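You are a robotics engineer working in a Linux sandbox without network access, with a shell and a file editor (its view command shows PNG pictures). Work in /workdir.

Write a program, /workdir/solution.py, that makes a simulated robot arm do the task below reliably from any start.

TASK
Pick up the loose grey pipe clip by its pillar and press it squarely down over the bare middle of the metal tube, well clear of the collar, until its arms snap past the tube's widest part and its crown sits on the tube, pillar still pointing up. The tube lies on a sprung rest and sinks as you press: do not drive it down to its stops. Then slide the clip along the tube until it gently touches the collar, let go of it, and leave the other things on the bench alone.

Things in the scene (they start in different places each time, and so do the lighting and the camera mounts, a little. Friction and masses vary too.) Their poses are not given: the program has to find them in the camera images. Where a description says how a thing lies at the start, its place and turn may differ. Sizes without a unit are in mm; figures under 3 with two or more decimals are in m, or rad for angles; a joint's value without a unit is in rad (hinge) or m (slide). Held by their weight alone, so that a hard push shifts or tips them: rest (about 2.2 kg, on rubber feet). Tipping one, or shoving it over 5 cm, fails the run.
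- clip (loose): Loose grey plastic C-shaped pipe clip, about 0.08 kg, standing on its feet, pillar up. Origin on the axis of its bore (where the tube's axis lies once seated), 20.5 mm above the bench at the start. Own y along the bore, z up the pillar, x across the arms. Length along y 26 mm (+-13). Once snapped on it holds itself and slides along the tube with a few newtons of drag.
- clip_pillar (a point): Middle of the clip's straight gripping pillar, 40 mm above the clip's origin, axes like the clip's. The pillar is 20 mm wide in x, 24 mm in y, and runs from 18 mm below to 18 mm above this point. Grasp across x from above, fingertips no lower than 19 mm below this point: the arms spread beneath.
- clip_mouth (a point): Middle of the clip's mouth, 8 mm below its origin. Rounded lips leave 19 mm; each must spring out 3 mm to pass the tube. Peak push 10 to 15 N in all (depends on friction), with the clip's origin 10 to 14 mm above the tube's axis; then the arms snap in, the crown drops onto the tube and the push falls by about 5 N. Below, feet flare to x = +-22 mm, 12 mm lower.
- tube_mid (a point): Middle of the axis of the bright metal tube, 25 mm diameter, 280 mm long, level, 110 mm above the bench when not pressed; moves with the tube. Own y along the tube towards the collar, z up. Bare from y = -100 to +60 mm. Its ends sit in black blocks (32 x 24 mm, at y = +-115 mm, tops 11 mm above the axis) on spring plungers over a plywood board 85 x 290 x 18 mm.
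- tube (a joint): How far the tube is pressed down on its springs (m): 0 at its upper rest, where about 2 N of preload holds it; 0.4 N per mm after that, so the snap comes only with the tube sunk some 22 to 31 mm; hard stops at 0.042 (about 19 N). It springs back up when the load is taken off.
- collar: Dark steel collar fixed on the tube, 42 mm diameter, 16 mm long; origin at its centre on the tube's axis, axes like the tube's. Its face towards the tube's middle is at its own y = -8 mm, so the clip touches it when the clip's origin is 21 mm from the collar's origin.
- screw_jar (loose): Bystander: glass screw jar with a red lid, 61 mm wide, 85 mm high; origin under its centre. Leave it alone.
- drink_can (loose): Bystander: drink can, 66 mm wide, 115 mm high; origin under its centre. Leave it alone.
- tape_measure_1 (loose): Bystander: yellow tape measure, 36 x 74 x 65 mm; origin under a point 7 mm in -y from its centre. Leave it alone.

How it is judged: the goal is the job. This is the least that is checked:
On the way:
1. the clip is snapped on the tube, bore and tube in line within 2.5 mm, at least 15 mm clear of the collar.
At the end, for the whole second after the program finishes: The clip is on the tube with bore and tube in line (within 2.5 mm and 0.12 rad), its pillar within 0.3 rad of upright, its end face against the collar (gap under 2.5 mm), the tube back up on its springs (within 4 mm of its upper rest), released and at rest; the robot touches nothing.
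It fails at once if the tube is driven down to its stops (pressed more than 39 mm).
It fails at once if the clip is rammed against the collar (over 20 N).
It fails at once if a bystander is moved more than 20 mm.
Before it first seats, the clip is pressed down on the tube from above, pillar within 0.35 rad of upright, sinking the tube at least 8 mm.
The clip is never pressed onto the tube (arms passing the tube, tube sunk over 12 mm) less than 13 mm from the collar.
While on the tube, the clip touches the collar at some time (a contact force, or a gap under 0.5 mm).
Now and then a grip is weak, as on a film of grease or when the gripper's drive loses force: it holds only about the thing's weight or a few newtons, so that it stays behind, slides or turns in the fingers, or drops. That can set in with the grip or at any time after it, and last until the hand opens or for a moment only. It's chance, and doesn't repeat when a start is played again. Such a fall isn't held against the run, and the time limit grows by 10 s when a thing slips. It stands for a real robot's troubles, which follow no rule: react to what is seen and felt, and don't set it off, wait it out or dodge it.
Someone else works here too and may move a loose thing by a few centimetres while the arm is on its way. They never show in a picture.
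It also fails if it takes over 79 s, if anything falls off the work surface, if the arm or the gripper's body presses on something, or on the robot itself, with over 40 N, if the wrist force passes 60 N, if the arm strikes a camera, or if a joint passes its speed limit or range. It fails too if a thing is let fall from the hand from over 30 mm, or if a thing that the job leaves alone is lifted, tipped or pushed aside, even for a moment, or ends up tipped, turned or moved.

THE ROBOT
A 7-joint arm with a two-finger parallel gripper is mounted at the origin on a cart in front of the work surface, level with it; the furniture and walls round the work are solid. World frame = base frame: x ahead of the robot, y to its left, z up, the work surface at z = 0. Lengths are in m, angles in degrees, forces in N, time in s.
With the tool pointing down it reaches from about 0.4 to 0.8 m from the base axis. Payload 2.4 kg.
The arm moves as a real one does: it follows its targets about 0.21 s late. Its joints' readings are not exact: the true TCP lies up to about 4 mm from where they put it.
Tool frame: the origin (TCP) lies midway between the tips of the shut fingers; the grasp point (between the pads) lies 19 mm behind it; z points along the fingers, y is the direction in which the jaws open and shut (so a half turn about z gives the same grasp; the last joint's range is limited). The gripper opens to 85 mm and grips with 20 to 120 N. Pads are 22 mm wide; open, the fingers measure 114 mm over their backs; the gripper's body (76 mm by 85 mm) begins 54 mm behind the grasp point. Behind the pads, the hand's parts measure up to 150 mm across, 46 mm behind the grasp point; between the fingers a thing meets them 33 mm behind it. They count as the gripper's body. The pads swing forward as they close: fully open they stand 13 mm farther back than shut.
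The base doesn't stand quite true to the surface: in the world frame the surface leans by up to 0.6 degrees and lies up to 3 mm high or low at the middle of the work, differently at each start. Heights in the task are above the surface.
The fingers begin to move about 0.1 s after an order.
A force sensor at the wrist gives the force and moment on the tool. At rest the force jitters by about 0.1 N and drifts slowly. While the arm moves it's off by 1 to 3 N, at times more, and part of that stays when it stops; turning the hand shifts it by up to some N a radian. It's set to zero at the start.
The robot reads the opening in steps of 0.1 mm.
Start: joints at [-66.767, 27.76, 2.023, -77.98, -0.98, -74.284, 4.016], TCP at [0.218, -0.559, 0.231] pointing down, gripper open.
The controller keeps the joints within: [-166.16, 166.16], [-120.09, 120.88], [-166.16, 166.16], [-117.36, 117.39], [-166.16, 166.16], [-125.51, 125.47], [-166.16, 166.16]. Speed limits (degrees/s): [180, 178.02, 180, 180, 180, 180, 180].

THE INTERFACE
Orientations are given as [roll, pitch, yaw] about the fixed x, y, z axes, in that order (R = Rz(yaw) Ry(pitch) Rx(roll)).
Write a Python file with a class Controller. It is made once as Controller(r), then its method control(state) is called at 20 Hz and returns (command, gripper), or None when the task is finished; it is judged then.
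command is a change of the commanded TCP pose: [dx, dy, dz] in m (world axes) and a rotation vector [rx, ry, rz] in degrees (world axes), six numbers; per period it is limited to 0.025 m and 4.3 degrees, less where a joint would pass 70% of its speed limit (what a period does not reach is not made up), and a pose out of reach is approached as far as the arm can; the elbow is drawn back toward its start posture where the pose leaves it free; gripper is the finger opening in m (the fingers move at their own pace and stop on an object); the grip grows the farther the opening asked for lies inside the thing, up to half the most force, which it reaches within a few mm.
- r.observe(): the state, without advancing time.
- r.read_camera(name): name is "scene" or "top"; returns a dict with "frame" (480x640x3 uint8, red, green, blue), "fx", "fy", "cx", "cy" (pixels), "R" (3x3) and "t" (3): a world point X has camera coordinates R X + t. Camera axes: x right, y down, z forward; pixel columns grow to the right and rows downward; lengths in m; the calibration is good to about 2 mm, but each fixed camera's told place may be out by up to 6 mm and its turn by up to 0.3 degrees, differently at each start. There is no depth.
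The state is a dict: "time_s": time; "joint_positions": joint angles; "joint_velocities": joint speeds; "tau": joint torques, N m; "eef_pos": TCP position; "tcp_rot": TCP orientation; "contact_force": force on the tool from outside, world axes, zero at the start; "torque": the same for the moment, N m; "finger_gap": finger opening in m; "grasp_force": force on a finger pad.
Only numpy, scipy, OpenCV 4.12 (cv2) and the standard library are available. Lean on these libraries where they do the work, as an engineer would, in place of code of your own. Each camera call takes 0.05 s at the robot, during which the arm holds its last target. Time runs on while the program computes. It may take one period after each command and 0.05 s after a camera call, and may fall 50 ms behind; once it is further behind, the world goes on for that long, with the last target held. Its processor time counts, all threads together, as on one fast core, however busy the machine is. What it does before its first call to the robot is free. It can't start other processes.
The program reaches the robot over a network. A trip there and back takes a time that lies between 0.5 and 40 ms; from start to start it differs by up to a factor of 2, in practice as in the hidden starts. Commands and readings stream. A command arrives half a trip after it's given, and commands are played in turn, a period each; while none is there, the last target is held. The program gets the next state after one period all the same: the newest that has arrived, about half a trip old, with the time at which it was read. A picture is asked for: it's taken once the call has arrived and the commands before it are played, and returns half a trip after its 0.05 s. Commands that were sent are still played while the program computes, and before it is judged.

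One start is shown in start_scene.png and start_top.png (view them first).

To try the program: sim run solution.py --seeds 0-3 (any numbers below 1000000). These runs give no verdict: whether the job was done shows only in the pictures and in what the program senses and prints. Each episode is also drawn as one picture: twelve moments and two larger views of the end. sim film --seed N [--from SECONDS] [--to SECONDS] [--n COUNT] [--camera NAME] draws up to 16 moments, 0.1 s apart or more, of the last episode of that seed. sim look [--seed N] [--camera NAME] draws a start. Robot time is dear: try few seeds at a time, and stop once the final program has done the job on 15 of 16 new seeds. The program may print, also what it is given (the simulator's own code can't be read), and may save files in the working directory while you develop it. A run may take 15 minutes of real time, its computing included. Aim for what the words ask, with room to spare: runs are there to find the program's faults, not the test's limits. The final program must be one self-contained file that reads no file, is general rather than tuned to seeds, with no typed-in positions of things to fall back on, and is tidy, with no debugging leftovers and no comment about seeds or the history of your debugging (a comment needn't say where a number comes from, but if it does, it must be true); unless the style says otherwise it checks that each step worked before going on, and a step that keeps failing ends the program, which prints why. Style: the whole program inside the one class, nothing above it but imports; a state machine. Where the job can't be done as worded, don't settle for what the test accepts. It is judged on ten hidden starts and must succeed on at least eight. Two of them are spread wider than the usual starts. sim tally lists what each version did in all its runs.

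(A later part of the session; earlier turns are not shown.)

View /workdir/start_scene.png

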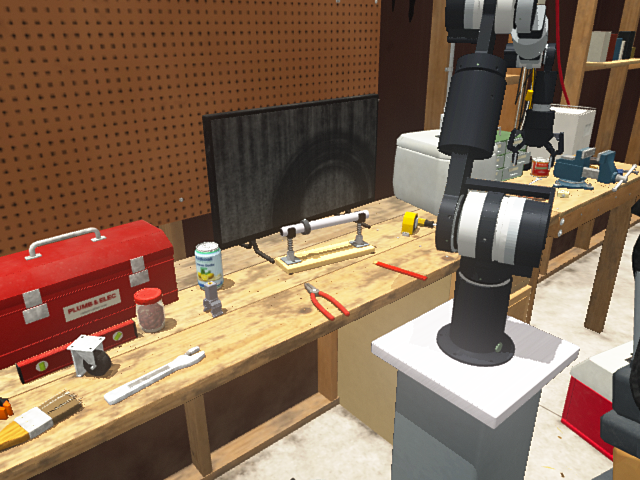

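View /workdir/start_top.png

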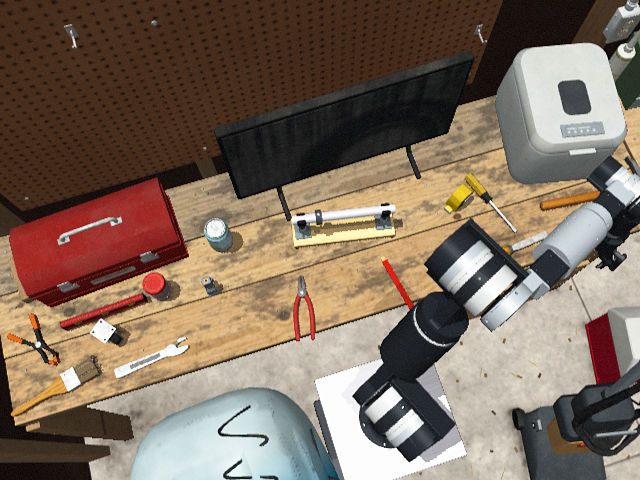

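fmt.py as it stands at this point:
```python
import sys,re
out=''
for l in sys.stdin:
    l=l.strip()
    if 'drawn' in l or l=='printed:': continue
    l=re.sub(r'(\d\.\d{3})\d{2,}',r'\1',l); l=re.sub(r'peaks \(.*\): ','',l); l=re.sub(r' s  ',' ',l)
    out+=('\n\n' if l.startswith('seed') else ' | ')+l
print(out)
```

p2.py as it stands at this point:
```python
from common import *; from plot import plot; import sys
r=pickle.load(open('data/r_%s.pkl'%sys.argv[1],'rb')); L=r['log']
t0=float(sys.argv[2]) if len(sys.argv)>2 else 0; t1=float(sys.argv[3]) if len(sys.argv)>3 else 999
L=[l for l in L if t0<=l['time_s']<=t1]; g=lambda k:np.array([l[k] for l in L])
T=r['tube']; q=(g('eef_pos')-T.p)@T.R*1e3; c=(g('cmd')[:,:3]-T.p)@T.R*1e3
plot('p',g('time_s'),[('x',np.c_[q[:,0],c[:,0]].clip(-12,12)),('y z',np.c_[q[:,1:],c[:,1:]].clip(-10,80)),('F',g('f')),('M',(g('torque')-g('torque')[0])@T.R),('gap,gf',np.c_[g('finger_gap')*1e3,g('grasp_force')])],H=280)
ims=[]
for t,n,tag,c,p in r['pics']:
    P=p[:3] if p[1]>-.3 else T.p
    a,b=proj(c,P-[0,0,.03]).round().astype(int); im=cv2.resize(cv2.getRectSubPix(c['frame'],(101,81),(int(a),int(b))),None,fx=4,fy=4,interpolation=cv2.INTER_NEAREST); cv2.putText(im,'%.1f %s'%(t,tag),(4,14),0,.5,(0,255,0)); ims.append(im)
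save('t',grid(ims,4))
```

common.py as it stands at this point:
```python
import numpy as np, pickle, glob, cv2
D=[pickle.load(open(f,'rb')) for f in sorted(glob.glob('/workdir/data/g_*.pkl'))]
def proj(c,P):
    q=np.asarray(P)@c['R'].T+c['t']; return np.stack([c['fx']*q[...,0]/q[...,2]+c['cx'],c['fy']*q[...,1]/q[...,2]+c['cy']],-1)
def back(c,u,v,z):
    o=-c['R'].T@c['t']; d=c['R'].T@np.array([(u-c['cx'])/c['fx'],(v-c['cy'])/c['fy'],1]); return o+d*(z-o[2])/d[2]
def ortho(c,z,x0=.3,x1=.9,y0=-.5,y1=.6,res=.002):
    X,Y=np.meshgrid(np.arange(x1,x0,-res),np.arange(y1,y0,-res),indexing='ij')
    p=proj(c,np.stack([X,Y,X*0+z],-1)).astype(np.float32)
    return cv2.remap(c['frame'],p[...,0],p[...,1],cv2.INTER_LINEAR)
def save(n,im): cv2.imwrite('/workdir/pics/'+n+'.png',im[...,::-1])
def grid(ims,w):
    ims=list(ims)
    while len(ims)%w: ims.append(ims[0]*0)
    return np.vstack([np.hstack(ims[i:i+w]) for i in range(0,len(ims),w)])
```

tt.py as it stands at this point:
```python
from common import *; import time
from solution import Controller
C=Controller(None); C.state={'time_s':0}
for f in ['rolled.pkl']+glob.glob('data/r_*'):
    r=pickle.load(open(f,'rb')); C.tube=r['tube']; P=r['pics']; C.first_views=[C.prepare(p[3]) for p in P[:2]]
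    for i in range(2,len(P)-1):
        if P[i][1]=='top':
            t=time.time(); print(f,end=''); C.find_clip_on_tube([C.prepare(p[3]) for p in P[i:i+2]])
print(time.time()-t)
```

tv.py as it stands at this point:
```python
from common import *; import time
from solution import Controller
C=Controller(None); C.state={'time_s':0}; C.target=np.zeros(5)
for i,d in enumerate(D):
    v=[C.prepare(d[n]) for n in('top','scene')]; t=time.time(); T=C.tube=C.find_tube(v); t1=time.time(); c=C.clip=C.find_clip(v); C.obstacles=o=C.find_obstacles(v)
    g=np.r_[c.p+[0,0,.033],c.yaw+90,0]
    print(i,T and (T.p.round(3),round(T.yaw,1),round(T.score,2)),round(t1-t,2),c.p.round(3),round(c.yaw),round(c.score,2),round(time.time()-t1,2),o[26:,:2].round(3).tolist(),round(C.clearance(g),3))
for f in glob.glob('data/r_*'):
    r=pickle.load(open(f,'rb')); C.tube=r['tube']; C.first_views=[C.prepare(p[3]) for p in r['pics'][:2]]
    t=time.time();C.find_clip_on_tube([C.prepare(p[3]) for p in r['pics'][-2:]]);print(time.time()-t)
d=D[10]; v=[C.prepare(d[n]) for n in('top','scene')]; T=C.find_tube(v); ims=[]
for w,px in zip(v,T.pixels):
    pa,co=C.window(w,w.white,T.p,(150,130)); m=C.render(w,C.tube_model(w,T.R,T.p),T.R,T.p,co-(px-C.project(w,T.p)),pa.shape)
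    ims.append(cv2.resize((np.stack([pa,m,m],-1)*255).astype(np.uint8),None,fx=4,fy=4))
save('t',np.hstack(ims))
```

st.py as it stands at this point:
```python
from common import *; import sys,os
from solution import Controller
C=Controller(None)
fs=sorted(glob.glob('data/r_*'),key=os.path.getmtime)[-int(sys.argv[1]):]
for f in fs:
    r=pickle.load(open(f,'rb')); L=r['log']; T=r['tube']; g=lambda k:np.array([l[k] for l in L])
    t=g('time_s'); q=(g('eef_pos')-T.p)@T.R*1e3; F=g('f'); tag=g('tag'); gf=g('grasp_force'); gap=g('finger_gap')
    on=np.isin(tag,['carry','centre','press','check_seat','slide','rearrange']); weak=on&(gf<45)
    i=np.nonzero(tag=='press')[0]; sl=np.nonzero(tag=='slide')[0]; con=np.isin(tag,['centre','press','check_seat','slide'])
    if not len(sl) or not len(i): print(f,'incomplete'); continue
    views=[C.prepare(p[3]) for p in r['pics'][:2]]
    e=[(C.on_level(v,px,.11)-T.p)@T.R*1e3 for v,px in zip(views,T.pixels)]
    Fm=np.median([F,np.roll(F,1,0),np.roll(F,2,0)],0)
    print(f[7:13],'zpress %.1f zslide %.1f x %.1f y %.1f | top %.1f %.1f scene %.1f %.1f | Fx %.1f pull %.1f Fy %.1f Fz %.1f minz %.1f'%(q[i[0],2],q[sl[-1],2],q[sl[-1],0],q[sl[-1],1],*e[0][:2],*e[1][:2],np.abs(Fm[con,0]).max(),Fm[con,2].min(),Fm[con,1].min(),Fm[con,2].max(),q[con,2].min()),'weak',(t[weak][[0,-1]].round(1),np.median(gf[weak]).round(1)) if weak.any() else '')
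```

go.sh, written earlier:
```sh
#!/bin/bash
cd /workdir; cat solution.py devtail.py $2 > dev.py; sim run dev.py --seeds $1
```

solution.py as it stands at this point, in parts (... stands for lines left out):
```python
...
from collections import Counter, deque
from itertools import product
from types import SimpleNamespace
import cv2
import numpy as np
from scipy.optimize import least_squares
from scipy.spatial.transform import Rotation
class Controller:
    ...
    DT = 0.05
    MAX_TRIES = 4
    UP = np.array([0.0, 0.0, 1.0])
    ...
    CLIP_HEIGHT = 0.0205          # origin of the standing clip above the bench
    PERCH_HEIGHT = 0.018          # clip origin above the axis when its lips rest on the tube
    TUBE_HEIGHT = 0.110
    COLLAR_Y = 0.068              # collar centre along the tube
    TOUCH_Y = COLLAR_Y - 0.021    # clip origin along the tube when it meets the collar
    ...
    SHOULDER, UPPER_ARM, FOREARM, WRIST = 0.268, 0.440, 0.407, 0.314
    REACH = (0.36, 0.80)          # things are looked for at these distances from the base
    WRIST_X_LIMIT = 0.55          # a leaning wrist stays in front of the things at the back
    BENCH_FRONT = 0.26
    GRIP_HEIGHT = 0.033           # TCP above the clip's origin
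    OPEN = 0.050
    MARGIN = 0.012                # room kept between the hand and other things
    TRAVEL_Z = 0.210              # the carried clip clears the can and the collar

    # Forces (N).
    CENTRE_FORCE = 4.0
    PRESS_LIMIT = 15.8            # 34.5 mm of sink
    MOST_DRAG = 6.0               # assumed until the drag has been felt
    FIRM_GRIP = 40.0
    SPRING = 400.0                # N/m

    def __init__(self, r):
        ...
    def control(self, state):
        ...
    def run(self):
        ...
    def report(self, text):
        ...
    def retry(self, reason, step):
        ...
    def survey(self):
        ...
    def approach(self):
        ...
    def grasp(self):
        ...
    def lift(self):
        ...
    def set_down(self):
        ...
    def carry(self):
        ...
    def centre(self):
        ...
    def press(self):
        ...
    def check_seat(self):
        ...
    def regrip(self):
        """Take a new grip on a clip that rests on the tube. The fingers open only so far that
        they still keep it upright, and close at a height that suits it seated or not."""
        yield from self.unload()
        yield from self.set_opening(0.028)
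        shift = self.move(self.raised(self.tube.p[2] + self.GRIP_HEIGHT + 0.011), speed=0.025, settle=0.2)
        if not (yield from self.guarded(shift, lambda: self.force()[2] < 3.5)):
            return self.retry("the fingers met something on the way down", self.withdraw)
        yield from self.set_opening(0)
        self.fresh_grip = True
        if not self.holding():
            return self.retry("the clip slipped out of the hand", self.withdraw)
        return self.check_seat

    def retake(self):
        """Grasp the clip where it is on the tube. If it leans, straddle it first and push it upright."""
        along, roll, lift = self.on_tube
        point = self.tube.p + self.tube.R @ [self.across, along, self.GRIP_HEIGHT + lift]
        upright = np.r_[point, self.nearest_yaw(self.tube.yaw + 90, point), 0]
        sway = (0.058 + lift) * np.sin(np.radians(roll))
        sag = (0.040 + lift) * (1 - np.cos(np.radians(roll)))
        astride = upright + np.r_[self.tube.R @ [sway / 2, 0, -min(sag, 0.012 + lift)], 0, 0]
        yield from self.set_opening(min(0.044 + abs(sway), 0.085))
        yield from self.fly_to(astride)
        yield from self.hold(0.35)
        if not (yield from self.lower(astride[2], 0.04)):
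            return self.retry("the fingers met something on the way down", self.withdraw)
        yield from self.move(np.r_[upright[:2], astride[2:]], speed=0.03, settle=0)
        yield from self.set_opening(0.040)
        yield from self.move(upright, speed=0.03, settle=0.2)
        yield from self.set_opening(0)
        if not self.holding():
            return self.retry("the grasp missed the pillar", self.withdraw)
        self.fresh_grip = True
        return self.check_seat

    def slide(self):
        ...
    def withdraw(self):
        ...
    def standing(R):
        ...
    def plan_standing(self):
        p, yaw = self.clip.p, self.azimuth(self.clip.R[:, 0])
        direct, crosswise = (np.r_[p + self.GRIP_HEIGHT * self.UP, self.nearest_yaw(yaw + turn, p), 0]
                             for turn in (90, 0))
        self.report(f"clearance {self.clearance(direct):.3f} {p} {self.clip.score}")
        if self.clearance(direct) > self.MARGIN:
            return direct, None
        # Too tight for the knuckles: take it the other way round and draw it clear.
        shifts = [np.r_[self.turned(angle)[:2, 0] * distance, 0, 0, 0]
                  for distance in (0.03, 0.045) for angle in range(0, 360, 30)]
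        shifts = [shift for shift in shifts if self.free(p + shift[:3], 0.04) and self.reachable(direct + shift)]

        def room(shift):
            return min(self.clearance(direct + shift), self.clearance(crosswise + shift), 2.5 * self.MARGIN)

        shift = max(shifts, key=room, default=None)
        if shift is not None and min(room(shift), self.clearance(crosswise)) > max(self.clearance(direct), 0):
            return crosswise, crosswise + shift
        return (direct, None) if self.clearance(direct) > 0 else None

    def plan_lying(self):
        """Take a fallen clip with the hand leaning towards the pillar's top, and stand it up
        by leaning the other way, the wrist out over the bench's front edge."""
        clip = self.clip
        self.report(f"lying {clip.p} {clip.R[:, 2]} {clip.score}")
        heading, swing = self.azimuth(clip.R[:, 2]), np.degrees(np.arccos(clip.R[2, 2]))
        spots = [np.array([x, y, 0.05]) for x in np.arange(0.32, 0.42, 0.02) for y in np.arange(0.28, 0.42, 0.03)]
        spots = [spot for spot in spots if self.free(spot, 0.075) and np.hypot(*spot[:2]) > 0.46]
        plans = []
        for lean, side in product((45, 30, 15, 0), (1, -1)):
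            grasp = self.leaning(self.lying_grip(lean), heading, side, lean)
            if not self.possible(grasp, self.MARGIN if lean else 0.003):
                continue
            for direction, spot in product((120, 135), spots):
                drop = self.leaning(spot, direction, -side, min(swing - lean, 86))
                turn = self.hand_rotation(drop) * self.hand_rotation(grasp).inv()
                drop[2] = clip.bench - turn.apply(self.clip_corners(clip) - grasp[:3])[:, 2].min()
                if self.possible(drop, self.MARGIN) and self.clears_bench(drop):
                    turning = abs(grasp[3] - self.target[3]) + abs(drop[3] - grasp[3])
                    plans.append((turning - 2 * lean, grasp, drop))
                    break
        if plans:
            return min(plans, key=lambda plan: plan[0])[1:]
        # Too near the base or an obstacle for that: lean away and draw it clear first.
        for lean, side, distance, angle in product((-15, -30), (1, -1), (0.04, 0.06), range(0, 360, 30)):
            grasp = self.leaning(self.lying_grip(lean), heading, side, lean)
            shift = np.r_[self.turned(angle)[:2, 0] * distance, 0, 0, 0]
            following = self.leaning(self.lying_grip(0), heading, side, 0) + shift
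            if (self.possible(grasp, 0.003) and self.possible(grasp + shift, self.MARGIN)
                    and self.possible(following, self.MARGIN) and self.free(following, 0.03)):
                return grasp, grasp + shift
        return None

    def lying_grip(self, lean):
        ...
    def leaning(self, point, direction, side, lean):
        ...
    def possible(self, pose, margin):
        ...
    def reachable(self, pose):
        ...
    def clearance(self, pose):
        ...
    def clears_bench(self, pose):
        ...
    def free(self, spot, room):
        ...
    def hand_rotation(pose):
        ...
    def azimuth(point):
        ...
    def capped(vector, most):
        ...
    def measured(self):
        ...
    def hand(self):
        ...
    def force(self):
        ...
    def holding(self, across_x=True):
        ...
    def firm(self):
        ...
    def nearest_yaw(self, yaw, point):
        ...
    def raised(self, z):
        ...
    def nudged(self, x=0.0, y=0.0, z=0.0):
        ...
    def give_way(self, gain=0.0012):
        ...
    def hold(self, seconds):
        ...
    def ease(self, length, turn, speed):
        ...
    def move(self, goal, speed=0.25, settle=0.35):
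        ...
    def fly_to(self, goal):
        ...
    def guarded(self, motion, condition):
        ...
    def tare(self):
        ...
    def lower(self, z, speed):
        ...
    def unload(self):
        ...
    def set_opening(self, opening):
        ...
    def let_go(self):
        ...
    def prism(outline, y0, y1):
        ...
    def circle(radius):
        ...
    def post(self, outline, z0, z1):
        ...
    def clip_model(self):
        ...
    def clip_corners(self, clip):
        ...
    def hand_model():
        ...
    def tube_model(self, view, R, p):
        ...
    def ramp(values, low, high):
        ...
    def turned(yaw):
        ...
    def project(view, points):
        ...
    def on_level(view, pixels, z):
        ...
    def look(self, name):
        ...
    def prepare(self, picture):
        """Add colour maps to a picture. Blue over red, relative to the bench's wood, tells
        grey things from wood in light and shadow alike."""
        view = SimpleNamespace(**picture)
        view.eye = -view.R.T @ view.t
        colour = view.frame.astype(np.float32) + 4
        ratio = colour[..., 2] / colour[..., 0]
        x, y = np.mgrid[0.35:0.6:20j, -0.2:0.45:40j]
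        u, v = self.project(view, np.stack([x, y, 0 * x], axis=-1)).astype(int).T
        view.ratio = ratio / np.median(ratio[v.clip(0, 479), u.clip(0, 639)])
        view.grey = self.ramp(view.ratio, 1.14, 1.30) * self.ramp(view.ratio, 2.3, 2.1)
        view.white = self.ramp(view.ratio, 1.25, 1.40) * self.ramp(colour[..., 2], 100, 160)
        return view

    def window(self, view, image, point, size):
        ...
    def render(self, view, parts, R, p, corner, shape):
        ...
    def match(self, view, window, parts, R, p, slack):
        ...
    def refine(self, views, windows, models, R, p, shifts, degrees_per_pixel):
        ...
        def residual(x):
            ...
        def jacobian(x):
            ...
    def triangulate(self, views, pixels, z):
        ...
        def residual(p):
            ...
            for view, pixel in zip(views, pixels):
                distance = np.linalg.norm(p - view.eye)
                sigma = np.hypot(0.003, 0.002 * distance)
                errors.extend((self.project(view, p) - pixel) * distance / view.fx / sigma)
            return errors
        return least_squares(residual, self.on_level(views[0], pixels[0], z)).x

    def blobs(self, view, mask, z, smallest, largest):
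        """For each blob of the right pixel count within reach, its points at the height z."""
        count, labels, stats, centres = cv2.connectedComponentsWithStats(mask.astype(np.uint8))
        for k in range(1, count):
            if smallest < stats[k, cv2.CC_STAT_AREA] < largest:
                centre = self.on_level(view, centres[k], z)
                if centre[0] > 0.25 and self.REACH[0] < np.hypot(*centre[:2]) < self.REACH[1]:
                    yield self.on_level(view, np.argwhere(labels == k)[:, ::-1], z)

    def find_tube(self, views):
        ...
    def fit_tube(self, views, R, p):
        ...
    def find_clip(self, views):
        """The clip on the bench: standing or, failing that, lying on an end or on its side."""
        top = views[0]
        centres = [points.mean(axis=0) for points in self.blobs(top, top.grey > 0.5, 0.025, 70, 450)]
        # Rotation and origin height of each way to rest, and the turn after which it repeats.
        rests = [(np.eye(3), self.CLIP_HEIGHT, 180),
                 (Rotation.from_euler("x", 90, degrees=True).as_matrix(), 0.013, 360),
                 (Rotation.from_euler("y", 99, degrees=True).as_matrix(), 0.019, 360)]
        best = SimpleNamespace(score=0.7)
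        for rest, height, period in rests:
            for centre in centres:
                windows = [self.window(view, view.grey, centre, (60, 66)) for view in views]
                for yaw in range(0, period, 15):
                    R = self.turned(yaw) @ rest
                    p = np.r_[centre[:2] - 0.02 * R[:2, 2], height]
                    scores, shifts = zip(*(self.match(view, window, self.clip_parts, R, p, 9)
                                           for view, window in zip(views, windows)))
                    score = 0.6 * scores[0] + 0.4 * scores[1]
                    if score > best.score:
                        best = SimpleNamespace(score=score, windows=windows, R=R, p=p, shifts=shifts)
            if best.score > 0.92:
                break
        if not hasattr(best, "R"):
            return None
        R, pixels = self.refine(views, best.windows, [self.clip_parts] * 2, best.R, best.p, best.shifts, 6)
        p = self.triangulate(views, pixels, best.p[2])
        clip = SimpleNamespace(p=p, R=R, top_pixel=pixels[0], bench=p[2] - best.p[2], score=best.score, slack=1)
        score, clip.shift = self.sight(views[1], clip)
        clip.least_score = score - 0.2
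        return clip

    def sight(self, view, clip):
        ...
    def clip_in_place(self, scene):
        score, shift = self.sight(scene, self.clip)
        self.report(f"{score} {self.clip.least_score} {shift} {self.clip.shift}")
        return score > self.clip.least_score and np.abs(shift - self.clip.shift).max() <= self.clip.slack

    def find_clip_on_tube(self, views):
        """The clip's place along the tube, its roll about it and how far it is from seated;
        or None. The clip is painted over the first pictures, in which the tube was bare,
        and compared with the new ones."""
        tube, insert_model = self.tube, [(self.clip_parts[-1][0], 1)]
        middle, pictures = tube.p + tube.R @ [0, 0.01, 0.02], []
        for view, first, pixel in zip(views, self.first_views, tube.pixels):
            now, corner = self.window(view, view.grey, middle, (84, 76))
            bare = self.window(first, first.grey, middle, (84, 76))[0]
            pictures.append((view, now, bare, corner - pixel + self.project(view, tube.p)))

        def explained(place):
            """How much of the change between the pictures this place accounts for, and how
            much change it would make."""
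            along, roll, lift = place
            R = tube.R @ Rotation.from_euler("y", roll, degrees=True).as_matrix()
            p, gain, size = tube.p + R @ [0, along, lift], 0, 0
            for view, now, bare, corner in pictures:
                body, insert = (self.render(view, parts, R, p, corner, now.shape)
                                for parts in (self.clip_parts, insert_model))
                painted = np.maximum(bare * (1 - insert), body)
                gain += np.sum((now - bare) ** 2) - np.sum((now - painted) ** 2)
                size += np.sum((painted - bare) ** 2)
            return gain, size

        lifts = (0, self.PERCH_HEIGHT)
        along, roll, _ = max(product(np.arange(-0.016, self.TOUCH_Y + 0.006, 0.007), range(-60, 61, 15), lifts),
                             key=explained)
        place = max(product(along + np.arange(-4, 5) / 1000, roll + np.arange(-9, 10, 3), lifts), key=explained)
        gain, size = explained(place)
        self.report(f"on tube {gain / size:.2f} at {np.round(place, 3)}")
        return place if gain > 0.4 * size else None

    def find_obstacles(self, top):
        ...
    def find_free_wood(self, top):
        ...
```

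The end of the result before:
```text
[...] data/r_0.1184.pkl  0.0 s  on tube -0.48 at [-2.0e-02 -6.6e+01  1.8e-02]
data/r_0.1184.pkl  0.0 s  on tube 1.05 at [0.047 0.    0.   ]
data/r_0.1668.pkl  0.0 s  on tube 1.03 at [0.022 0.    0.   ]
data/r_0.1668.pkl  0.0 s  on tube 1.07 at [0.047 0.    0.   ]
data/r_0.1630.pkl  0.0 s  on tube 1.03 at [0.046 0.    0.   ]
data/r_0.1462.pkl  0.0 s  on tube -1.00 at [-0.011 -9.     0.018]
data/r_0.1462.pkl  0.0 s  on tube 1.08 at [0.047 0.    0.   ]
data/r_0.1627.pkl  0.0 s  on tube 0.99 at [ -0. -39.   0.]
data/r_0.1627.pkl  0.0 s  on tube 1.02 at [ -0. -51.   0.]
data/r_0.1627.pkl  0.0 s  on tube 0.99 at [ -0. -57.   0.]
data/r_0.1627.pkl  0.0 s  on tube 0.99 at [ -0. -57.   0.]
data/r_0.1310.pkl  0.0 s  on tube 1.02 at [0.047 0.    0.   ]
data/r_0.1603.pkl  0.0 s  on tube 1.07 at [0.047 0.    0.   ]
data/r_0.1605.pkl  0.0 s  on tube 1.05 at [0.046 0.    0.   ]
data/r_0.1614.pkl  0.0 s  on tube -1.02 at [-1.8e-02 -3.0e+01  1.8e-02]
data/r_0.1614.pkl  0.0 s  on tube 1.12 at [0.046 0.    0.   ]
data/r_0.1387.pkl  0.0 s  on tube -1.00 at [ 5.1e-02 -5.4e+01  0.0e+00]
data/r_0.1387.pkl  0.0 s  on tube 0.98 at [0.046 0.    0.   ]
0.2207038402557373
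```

```bash
cd /workdir; python3 - <<'E'
s=open('solution.py').read()
s=s.replace('''        self.fresh_grip = True
        return self.check_seat

    def slide''','''        self.zero = self.zero - self.CLIP_WEIGHT * self.UP   # as if tared with the clip in hand
        self.fresh_grip = True
        return self.check_seat

    def slide''').replace("    CENTRE_FORCE =","    CLIP_WEIGHT = 0.8\n    CENTRE_FORCE =")
open('solution.py','w').write(s)
E
cat > inj_roll.py <<'E'

_Dev=Controller
class Controller(_Dev):
    did=False
    def let_go(s):
        if s.touched and not s.did:
            s.did=True; s.opening=.04; yield from s.hold(.6)
            yield from s.move(s.target+np.r_[s.tube.R@[-.035,0,.006],0,0],speed=.03)
        yield from super().let_go()
E
(./go.sh 4 inj_grease.py; ./go.sh 7 inj_grease.py; ./go.sh 12 inj_roll.py) | python3 fmt.py; python3 p2.py 0.1627 11 40
```

View /workdir/pics/t.png

```text


seed 4: ran (27.37 s, 2.95 s of it while the program computed) | {'wrist_N': 6.18, 'joint_speed': 0.24} | 0.0 survey | 0.0 approach | 0.0 clearance 0.046 [0.453 0.340 0.021] 0.975 | 5.2 0.979 0.790 [-1. -1.] [-1. -1.] | 5.2 grasp | 8.6 lift | 9.6 carry | 12.1 centre | weak from 12.0667 | 14.8 the clip has slid down in the fingers | 14.8 regrip | pad force was 1.080 0.020 | 16.9 the fingers met something on the way down | 16.9 withdraw | 20.2 survey | 20.2 on tube -1.01 at [  0.051 -12.      0.018] | 20.2 clip not found | 20.2 withdraw | 21.8 survey | 21.9 on tube -0.95 at [ 5.1e-02 -3.0e+01  1.8e-02] | 21.9 clip not found | 21.9 withdraw | 23.5 survey | 23.5 on tube -0.97 at [ 5.1e-02 -3.0e+01  1.8e-02] | 23.5 clip not found | 23.5 withdraw | 25.2 survey | 25.3 on tube -0.96 at [ 5.1e-02 -3.0e+01  1.8e-02] | 25.3 giving up: clip not found | key 0.1627 | 1 run

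seed 7: ran (48.35 s, 0.95 s of it while the program computed) | {'wrist_N': 12.15, 'joint_speed': 0.22} | 0.0 survey | 0.0 approach | 0.0 clearance 0.061 [0.439 0.350 0.020] 0.937 | 5.3 0.900 0.698 [1. 1.] [1. 1.] | 5.3 grasp | 8.7 lift | 9.8 carry | 12.0 centre | 15.5 press | 19.0 the push falls from 13.0 N | 19.0 check_seat | 21.3 slide | weak from 23.3417 | 25.4 the fingers slide on the clip | 25.4 withdraw | pad force was 1.490 0.019 | 29.1 survey | 29.2 on tube 1.02 at [0.022 0.    0.   ] | 29.2 the clip is on the tube but not yet in its place | 29.2 retake | 36.8 check_seat | 37.7 slide | 43.0 withdraw | touch at [-0.  46.8 31.3] drag 3.483 | 46.7 survey | 46.8 on tube 1.08 at [0.047 0.    0.   ] | 46.8 done: the clip is on the tube, upright and against the collar | key 0.1668 | 1 run

seed 12: ran (50.58 s, 0.89 s of it while the program computed) | {'wrist_N': 12.08, 'joint_speed': 0.38} | 0.0 survey | 0.0 approach | 0.0 clearance 0.061 [0.440  0.306 0.020] 0.975 | 5.2 0.965 0.771 [1. 0.] [1. 0.] | 5.2 grasp | 8.6 lift | 9.7 carry | 11.6 centre | 15.1 press | 18.4 the push falls from 12.7 N | 18.4 check_seat | 20.6 slide | 27.9 withdraw | touch at [ 2.5 45.7 31.4] drag 3.235 | 33.4 survey | 33.5 on tube 0.99 at [  0.046 -33.      0.   ] | 33.5 the clip is on the tube but not yet in its place | 33.5 retake | 43.4 check_seat | 44.1 slide | 45.2 withdraw | touch at [ 2.3 46.2 31.1] drag 3.235 | 48.9 survey | 49.0 on tube 1.02 at [0.047 0.    0.   ] | 49.0 done: the clip is on the tube, upright and against the collar | key 0.1310 | 1 run
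```

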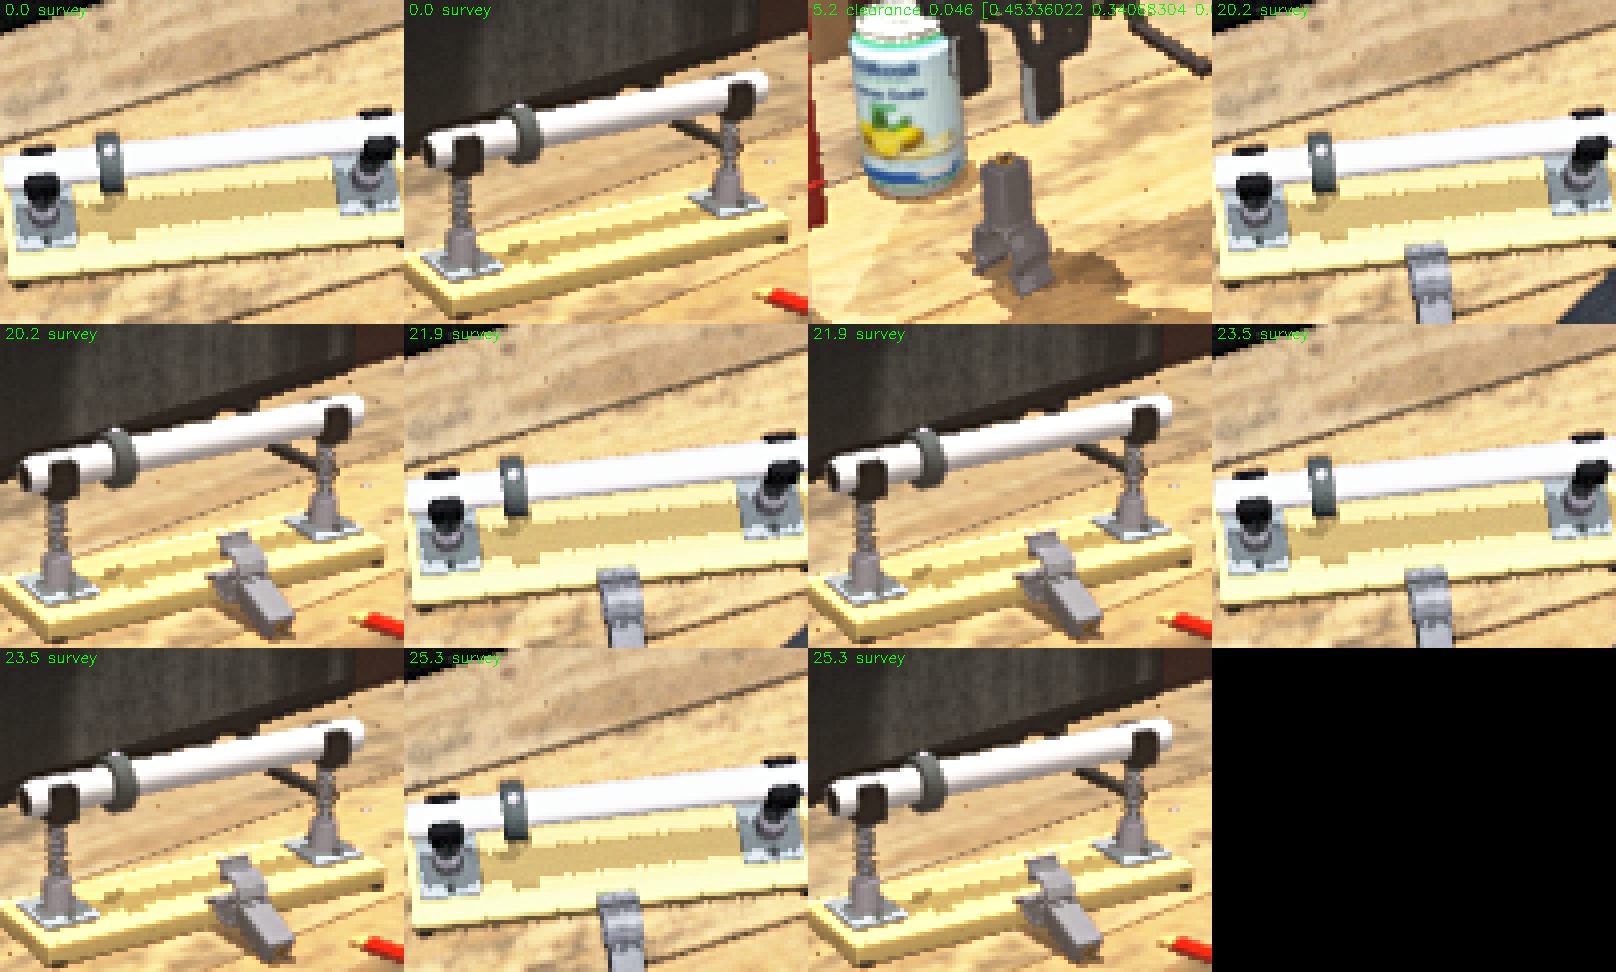

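```bash
cd /workdir; cp data/r_0.1627.pkl propped.pkl; python3 - <<'E'
s=open('solution.py').read()
def rep(a,b):
    global s
    assert a in s,a
    s=s.replace(a,b)
a=s.index("        # Rotation and origin height of each way"); b=s.index("            for centre in centres:")
s=s[:a]+'''        # Axis and angle by which it is tipped, and its origin's height, for each way to rest.
        rests = [("x", 0, self.CLIP_HEIGHT), ("x", 90, 0.013), ("y", 99, 0.019), ("x", 110, 0.031), ("y", 115, 0.034)]
        best = SimpleNamespace(score=0.7)
        for axis, angle, height in rests:
            rest = Rotation.from_euler(axis, angle, degrees=True).as_matrix()
'''+s[b:]
rep("range(0, period, 15)","range(0, 360 if angle else 180, 15)")
rep("standing or, failing that, lying on an end or on its side.","standing, lying on an end or a side, or propped on the board.")
rep("            if not self.possible(grasp, self.MARGIN if lean else 0.003):","            if swing - lean > 101 or not self.possible(grasp, self.MARGIN if lean else 0.003):")
open('solution.py','w').write(s)
E
cat > tt.py <<'E'
from common import *; import time
from solution import Controller
C=Controller(None); C.state={'time_s':0}; C.target=np.array([.3,-.4,.2,-50,0])
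r=pickle.load(open('propped.pkl','rb')); C.tube=r['tube']; P=r['pics']; v=[C.prepare(p[3]) for p in P[-2:]]
t=time.time(); c=C.clip=C.find_clip(v); print(c,time.time()-t)
print([C.on_level(v[0],C.project(v[0],b.mean(0)),.02).round(3).tolist()+[len(b)] for b in C.blobs(v[0],v[0].grey>.5,.025,50,4000)])
if c: C.obstacles=C.find_obstacles(v[0]); C.free_wood=C.find_free_wood(v[0]); print(C.plan_lying())
save('t',cv2.resize((v[0].grey[170:330,250:430,None]*[255,255,255]).astype(np.uint8),None,fx=4,fy=4))
E
python3 tt.py
```

```text
None 0.918046236038208
[[0.434, -0.482, 0.02, 174], [0.529, -0.084, 0.02, 2343], [0.615, 0.325, 0.02, 654], [0.606, 0.5, 0.02, 124], [0.389, 0.119, 0.02, 120], [0.433, 0.657, 0.02, 486], [0.326, 0.555, 0.02, 813]]
```

```bash
cd /workdir; python3 - <<'E'
s=open('solution.py').read()
def rep(a,b):
    global s
    assert a in s,a
    s=s.replace(a,b)
rep('''        view.grey = self.ramp(view.ratio, 1.14, 1.30) * self.ramp(view.ratio, 2.3, 2.1)
''','''        # Over-exposed wood has a high ratio too, but stays yellow.
        glare = self.ramp(colour[..., 0], 240, 255) * self.ramp(colour[..., 0] - colour[..., 2], 25, 45)
        view.grey = self.ramp(view.ratio, 1.14, 1.30) * self.ramp(view.ratio, 2.3, 2.1) * (1 - glare)
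''')
rep('''        top = views[0]
        centres = [points.mean(axis=0) for points in self.blobs(top, top.grey > 0.5, 0.025, 70, 450)]
''','''        top = views[0]
        spots = self.grey_spots(top)
        newly_grey = cv2.morphologyEx(top.grey - self.first_views[0].grey, cv2.MORPH_OPEN, np.ones((2, 2))) > 0.5
        arrivals = [points.mean(axis=0) for points in self.blobs(top, newly_grey, 0.02, 60, 500)]
''')
rep("            for centre in centres:","            for centre in arrivals if angle else spots:")
rep('''                centre = self.on_level(view, centres[k], z)
                if centre[0] > 0.25 and self.REACH[0] < np.hypot(*centre[:2]) < self.REACH[1]:
''','''                if self.within_reach(self.on_level(view, centres[k], z)):
''')
rep('''    def blobs(''','''    def within_reach(self, point):
        return point[0] > self.BENCH_FRONT and self.REACH[0] < np.hypot(*point[:2]) < self.REACH[1]

    def grey_spots(self, top):
        """The places within reach that look most like a grey spot of the clip's size."""
        response = cv2.GaussianBlur(top.grey, (0, 0), 4) - cv2.GaussianBlur(top.grey, (0, 0), 8)
        peaks = np.argwhere((response == cv2.dilate(response, np.ones((13, 13)))) & (response > 0.1))
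        peaks = peaks[np.argsort(-response[tuple(peaks.T)])]
        return [point for point in self.on_level(top, peaks[:, ::-1], 0.035) if self.within_reach(point)][:12]

    def blobs(''')
open('solution.py','w').write(s)
E
sed -i 's/^t=time.time(); c=/C.first_views=[C.prepare(p[3]) for p in P[:2]]\n&/' tt.py; python3 tt.py
cat > tv.py <<'E'
from common import *; import time
from solution import Controller
C=Controller(None); C.state={'time_s':0}; C.target=np.zeros(5)
for i,d in enumerate(D):
    C.first_views=v=[C.prepare(d[n]) for n in('top','scene')]; T=C.tube=C.find_tube(v); t1=time.time(); c=C.clip=C.find_clip(v)
    sp=C.grey_spots(v[0]); rank=np.argmin([np.linalg.norm(s[:2]-c.p[:2]) for s in sp])
    print(i,T.p.round(3),round(T.score,2),c.p.round(3),round(C.azimuth(c.R[:,0])),round(c.score,2),round(time.time()-t1,2),rank,len(sp))
E
python3 tv.py
```

```text
namespace(p=array([ 0.48221998, -0.07440658,  0.0217831 ]), R=array([[ 0.15182137, -0.24105692, -0.95856238],
       [-0.03770961, -0.97051098,  0.23808911],
       [-0.98768834,  0.        , -0.15643447]]), top_pixel=array([356.18085552, 250.14727754]), bench=np.float64(0.002783103342139697), score=0.9435645341873169, slack=1, shift=array([-1., -4.]), least_score=0.7007352590560914) 0.7867264747619629
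[[0.434, -0.482, 0.02, 170], [0.554, -0.091, 0.02, 1463], [0.615, 0.325, 0.02, 654], [0.459, -0.069, 0.02, 280], [0.606, 0.5, 0.02, 124], [0.389, 0.119, 0.02, 120], [0.433, 0.657, 0.02, 484], [0.326, 0.555, 0.02, 795]]
  0.0 s  lying [ 0.48221998 -0.07440658  0.0217831 ] [-0.95856238  0.23808911 -0.15643447] 0.9435645341873169
(array([ 4.43877489e-01, -6.48830139e-02,  1.07831033e-02, -1.39489291e+01,
        0.00000000e+00]), array([3.20000000e-01, 3.40000000e-01, 6.55858787e-02, 1.20000000e+02,
       8.60000000e+01]))
0 [ 0.501 -0.062  0.11 ] 0.9 [0.411 0.255 0.021] 81 0.95 0.53 1 12
1 [0.495 0.044 0.11 ] 0.93 [0.513 0.384 0.021] 58 0.98 0.54 0 12
2 [ 0.512 -0.132  0.108] 0.93 [0.46  0.344 0.019] 150 0.93 0.54 0 12
3 [ 0.497 -0.077  0.11 ] 0.9 [0.375 0.355 0.02 ] 54 0.97 0.52 0 12
4 [0.52  0.083 0.111] 0.93 [0.399 0.316 0.021] 36 0.96 0.48 0 12
5 [ 0.537 -0.08   0.111] 0.93 [0.453 0.341 0.021] 12 0.98 0.45 0 12
6 [ 0.509 -0.029  0.111] 0.92 [0.486 0.334 0.022] 169 0.92 0.46 0 12
7 [0.524 0.023 0.11 ] 0.92 [0.44  0.351 0.02 ] 23 0.93 0.5 0 12
8 [ 0.509 -0.173  0.109] 0.88 [0.518 0.306 0.02 ] 109 0.92 0.49 2 12
9 [0.525 0.086 0.111] 0.91 [0.417 0.338 0.021] 36 0.97 0.49 0 12
10 [ 0.542 -0.12   0.111] 0.95 [0.367 0.398 0.022] 117 0.98 0.46 2 12
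11 [ 0.485 -0.068  0.11 ] 0.93 [0.533 0.286 0.02 ] 163 0.98 0.5 0 12
12 [0.527 0.083 0.111] 0.93 [0.441 0.306 0.021] 151 0.97 0.48 0 12
13 [0.528 0.072 0.11 ] 0.93 [0.439 0.412 0.021] 149 0.97 0.54 0 12
14 [ 0.495 -0.099  0.11 ] 0.9 [0.568 0.288 0.021] -8 0.97 0.5 1 12
15 [0.511 0.125 0.11 ] 0.94 [0.449 0.3   0.021] 166 0.88 0.41 4 12
16 [ 0.547 -0.093  0.111] 0.9 [0.433 0.322 0.022] 8 0.93 0.49 0 12
17 [ 0.49  -0.154  0.109] 0.9 [0.496 0.21  0.019] 154 0.97 0.52 0 12
18 [ 0.575 -0.117  0.111] 0.92 [0.476 0.33  0.021] 4 0.89 0.48 0 12
19 [ 0.514 -0.061  0.11 ] 0.93 [0.538 0.238 0.02 ] 20 0.98 0.53 0 12
20 [ 0.537 -0.017  0.112] 0.94 [0.398 0.285 0.022] 138 0.96 0.5 4 12
21 [ 0.517 -0.136  0.111] 0.91 [0.443 0.288 0.021] 34 0.97 0.5 0 12
22 [ 0.56  -0.101  0.108] 0.92 [0.348 0.328 0.018] -3 0.98 0.46 0 12
23 [ 0.607 -0.079  0.11 ] 0.92 [0.506 0.376 0.02 ] 70 0.93 0.56 1 12
```

```bash
cd /workdir; python3 - <<'E'
s=open('solution.py').read()
def rep(a,b):
    global s
    assert a in s,a
    s=s.replace(a,b)
rep("            if best.score > 0.92:\n","            if not angle and best.score > 0.9:\n")
rep("R=R, p=p, shifts=shifts)","R=R, p=p, shifts=shifts,\n                                               hidden=scores[1] < 0.55)")
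rep('''        R, pixels = self.refine(views, best.windows, [self.clip_parts] * 2, best.R, best.p, best.shifts, 6)
        p = self.triangulate(views, pixels, best.p[2])
        clip = SimpleNamespace(p=p, R=R, top_pixel=pixels[0], bench=p[2] - best.p[2], score=best.score, slack=1)
''','''        # Behind the jar or the can, the clip is placed by the top camera alone.
        used = views[:1] if best.hidden else views
        R, pixels = self.refine(used, best.windows, [self.clip_parts] * 2, best.R, best.p, best.shifts[:len(used)], 6)
        p = self.triangulate(used, pixels, best.p[2])
        clip = SimpleNamespace(p=p, R=R, top_pixel=pixels[0], bench=p[2] - best.p[2], slack=20 if best.hidden else 1)
''')
import re
for k in ('self.report(f"clearance','self.report(f"lying','self.report(f"{score}','self.report(f"on tube'):
    s,n=re.subn(r' *'+re.escape(k)+r'.*\n','',s); assert n==1
open('solution.py','w').write(s)
E
python3 tt.py | head -8; ./go.sh 14-23 | python3 fmt.py; python3 st.py 10
```

```text
namespace(p=array([ 0.47607303, -0.06910255,  0.03487854]), R=array([[ 0.41691494, -0.16373245, -0.89407697],
       [-0.06919632, -0.98650478,  0.14839199],
       [-0.90630779,  0.        , -0.42261826]]), top_pixel=array([355.82315397, 249.90183129]), bench=np.float64(0.0008785398389500321), slack=1, shift=array([-1., -1.]), least_score=0.768533992767334) 1.0048558712005615
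[[0.434, -0.482, 0.02, 170], [0.554, -0.091, 0.02, 1463], [0.615, 0.325, 0.02, 654], [0.459, -0.069, 0.02, 280], [0.606, 0.5, 0.02, 124], [0.389, 0.119, 0.02, 120], [0.433, 0.657, 0.02, 484], [0.326, 0.555, 0.02, 795]]
None


seed 14: ran (34.51 s, 0.92 s of it while the program computed) | {'wrist_N': 12.89, 'joint_speed': 0.29} | 0.0 survey | 0.0 approach | 5.3 grasp | 8.7 lift | 9.8 carry | 12.2 centre | 15.8 press | 19.7 the push falls from 13.8 N | 19.7 check_seat | 22.5 slide | 29.3 withdraw | touch at [ 2.  43.9 32.4] drag 3.922 | 32.8 survey | 32.9 done: the clip is on the tube, upright and against the collar | key 0.1557

seed 15: ran (37.98 s, 1.0 s of it while the program computed) | {'wrist_N': 13.92, 'joint_speed': 0.19} | 0.0 survey | 0.0 approach | 5.5 grasp | 8.9 lift | 9.9 carry | 11.8 centre | 18.0 press | 22.3 the push falls from 14.4 N | 22.3 check_seat | 25.1 slide | 32.6 withdraw | touch at [ 8.2 46.3 30.2] drag 4.365 | 36.3 survey | 36.3 done: the clip is on the tube, upright and against the collar | key 0.1415

seed 16: ran (45.65 s, 1.07 s of it while the program computed) | {'wrist_N': 12.74, 'joint_speed': 0.35}; upsets: ['clip was moved 20 mm at 3.1 s'] | 0.0 survey | 0.0 approach | 4.9 the clip is not where it was | 4.9 withdraw | 8.1 survey | 8.2 approach | 11.9 grasp | 15.3 lift | 16.3 carry | 18.6 centre | 21.5 the clip slides up in the fingers | 21.5 regrip | 23.1 check_seat | 25.3 centre | 26.7 press | 30.3 the push falls from 13.5 N | 30.3 check_seat | 33.0 slide | 40.4 withdraw | touch at [ 0.4 46.2 23.5] drag 3.932 | 44.0 survey | 44.0 done: the clip is on the tube, upright and against the collar | key 0.1372

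seed 17: ran (36.83 s, 1.04 s of it while the program computed) | {'wrist_N': 13.72, 'joint_speed': 0.25} | 0.0 survey | 0.0 approach | 5.5 grasp | 9.0 lift | 10.0 carry | 12.5 centre | 17.5 press | 21.8 the push falls from 14.3 N | 21.8 check_seat | 24.6 slide | 31.5 withdraw | touch at [ 5.  44.4 28.8] drag 4.386 | 35.2 survey | 35.2 done: the clip is on the tube, upright and against the collar | key 0.1652

seed 18: ran (44.31 s, 1.36 s of it while the program computed) | {'wrist_N': 13.41, 'joint_speed': 0.32}; upsets: ['clip was moved 35 mm at 3.9 s'] | 0.0 survey | 0.0 approach | 5.4 the clip is not where it was | 5.4 withdraw | 8.8 survey | 8.8 approach | 12.8 grasp | 16.2 lift | 17.2 carry | 19.8 centre | 25.2 press | 29.5 the push falls from 14.2 N | 29.5 check_seat | 32.0 slide | 38.8 withdraw | touch at [ 7.1 43.7 31.6] drag 4.134 | 42.6 survey | 42.7 done: the clip is on the tube, upright and against the collar | key 0.1469

seed 19: ran (45.33 s, 1.0 s of it while the program computed) | {'wrist_N': 12.96, 'joint_speed': 0.38} | 0.0 survey | 0.0 approach | 5.2 grasp | 8.7 lift | 8.8 set_down | 13.4 the clip had to be set down and taken again | 13.4 approach | 16.4 grasp | 20.3 lift | 21.3 carry | 23.4 centre | 27.9 press | 31.5 the push falls from 13.1 N | 31.5 check_seat | 34.0 slide | 40.0 withdraw | touch at [ 4.3 40.9 29.2] drag 3.855 | 43.6 survey | 43.7 done: the clip is on the tube, upright and against the collar | key 0.1530

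seed 20: ran (41.23 s, 1.18 s of it while the program computed) | {'wrist_N': 11.1, 'joint_speed': 0.21}; upsets: ['clip was moved 26 mm at 3.5 s'] | 0.0 survey | 0.0 approach | 5.2 the clip is not where it was | 5.2 withdraw | 8.4 survey | 8.5 approach | 12.2 grasp | 15.7 lift | 16.7 carry | 19.2 centre | 22.6 press | 25.6 the push falls from 12.0 N | 25.6 check_seat | 27.8 slide | 35.9 withdraw | touch at [ 1.9 49.4 32.8] drag 3.072 | 39.5 survey | 39.6 done: the clip is on the tube, upright and against the collar | key 0.1573

seed 21: ran (35.38 s, 0.93 s of it while the program computed) | {'wrist_N': 11.41, 'joint_speed': 0.42} | 0.0 survey | 0.0 approach | 5.4 grasp | 8.8 lift | 9.9 carry | 12.1 centre | 16.5 press | 19.6 the push falls from 12.4 N | 19.6 check_seat | 22.1 slide | 30.0 withdraw | touch at [-3.5 48.3 29.9] drag 3.167 | 33.7 survey | 33.7 done: the clip is on the tube, upright and against the collar | key 0.1369

seed 22: ran (36.8 s, 1.07 s of it while the program computed) | {'wrist_N': 11.92, 'joint_speed': 0.27} | 0.0 survey | 0.0 approach | 5.8 grasp | 9.2 lift | 10.3 carry | 12.9 centre | 18.3 press | 21.6 the push falls from 12.5 N | 21.6 check_seat | 24.1 slide | 31.3 withdraw | touch at [ 7.2 45.3 30.5] drag 3.233 | 35.1 survey | 35.1 done: the clip is on the tube, upright and against the collar | key 0.1422

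seed 23: ran (44.07 s, 1.37 s of it while the program computed) | {'wrist_N': 12.4, 'joint_speed': 0.19}; upsets: ['clip was moved 27 mm at 3.9 s'] | 0.0 survey | 0.0 approach | 5.7 the clip is not where it was | 5.7 withdraw | 9.2 survey | 9.3 approach | 13.3 grasp | 16.7 lift | 17.8 carry | 20.4 centre | 24.0 press | 27.5 the push falls from 13.3 N | 27.5 check_seat | 30.0 slide | 38.5 withdraw | touch at [-1.8 50.5 32.8] drag 3.624 | 42.4 survey | 42.4 done: the clip is on the tube, upright and against the collar | key 0.1316 | 10 run
0.1557 zpress 47.9 zslide 32.4 x 2.1 y 43.9 | top -0.4 0.1 scene 1.9 -2.5 | Fx 2.9 pull -4.9 Fy -7.8 Fz 13.8 minz 17.6 weak 
0.1652 zpress 44.8 zslide 28.8 x 5.0 y 44.4 | top -4.4 -3.5 scene 10.6 -2.5 | Fx 2.9 pull -3.3 Fy -7.9 Fz 14.3 minz 12.3 weak 
0.1415 zpress 45.8 zslide 30.2 x 8.2 y 46.3 | top 2.7 4.1 scene -6.8 -1.3 | Fx 3.4 pull -5.4 Fy -7.8 Fz 14.4 minz 14.0 weak 
0.1372 zpress 39.2 zslide 23.5 x 0.4 y 46.2 | top -2.4 -3.8 scene -4.2 8.2 | Fx 3.3 pull -5.0 Fy -7.7 Fz 13.5 minz 9.8 weak (array([16.6, 21.5]), np.float64(11.7))
0.1469 zpress 47.6 zslide 31.6 x 7.1 y 43.7 | top 2.5 4.8 scene 2.8 -6.4 | Fx 3.4 pull -4.0 Fy -7.8 Fz 14.2 minz 15.7 weak 
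0.1530 zpress 45.6 zslide 29.2 x 4.3 y 40.9 | top 2.4 3.1 scene -4.7 -1.0 | Fx 3.4 pull -4.9 Fy -8.1 Fz 13.1 minz 15.4 weak 
0.1573 zpress 48.2 zslide 32.8 x 1.9 y 49.4 | top -0.7 1.4 scene 12.4 -12.8 | Fx 3.1 pull -5.0 Fy -7.2 Fz 11.8 minz 21.9 weak 
0.1369 zpress 46.9 zslide 29.9 x -3.5 y 48.3 | top 0.2 5.1 scene 15.7 -11.6 | Fx 3.0 pull -4.2 Fy -6.9 Fz 12.3 minz 18.6 weak 
0.1422 zpress 46.7 zslide 30.5 x 7.2 y 45.3 | top 2.5 -0.5 scene -14.8 14.2 | Fx 3.0 pull -5.0 Fy -7.1 Fz 12.5 minz 17.8 weak 
0.1316 zpress 49.3 zslide 32.8 x -1.8 y 50.5 | top -0.5 -0.0 scene 3.8 -1.6 | Fx 3.0 pull -5.0 Fy -7.3 Fz 13.0 minz 20.0 weak
```

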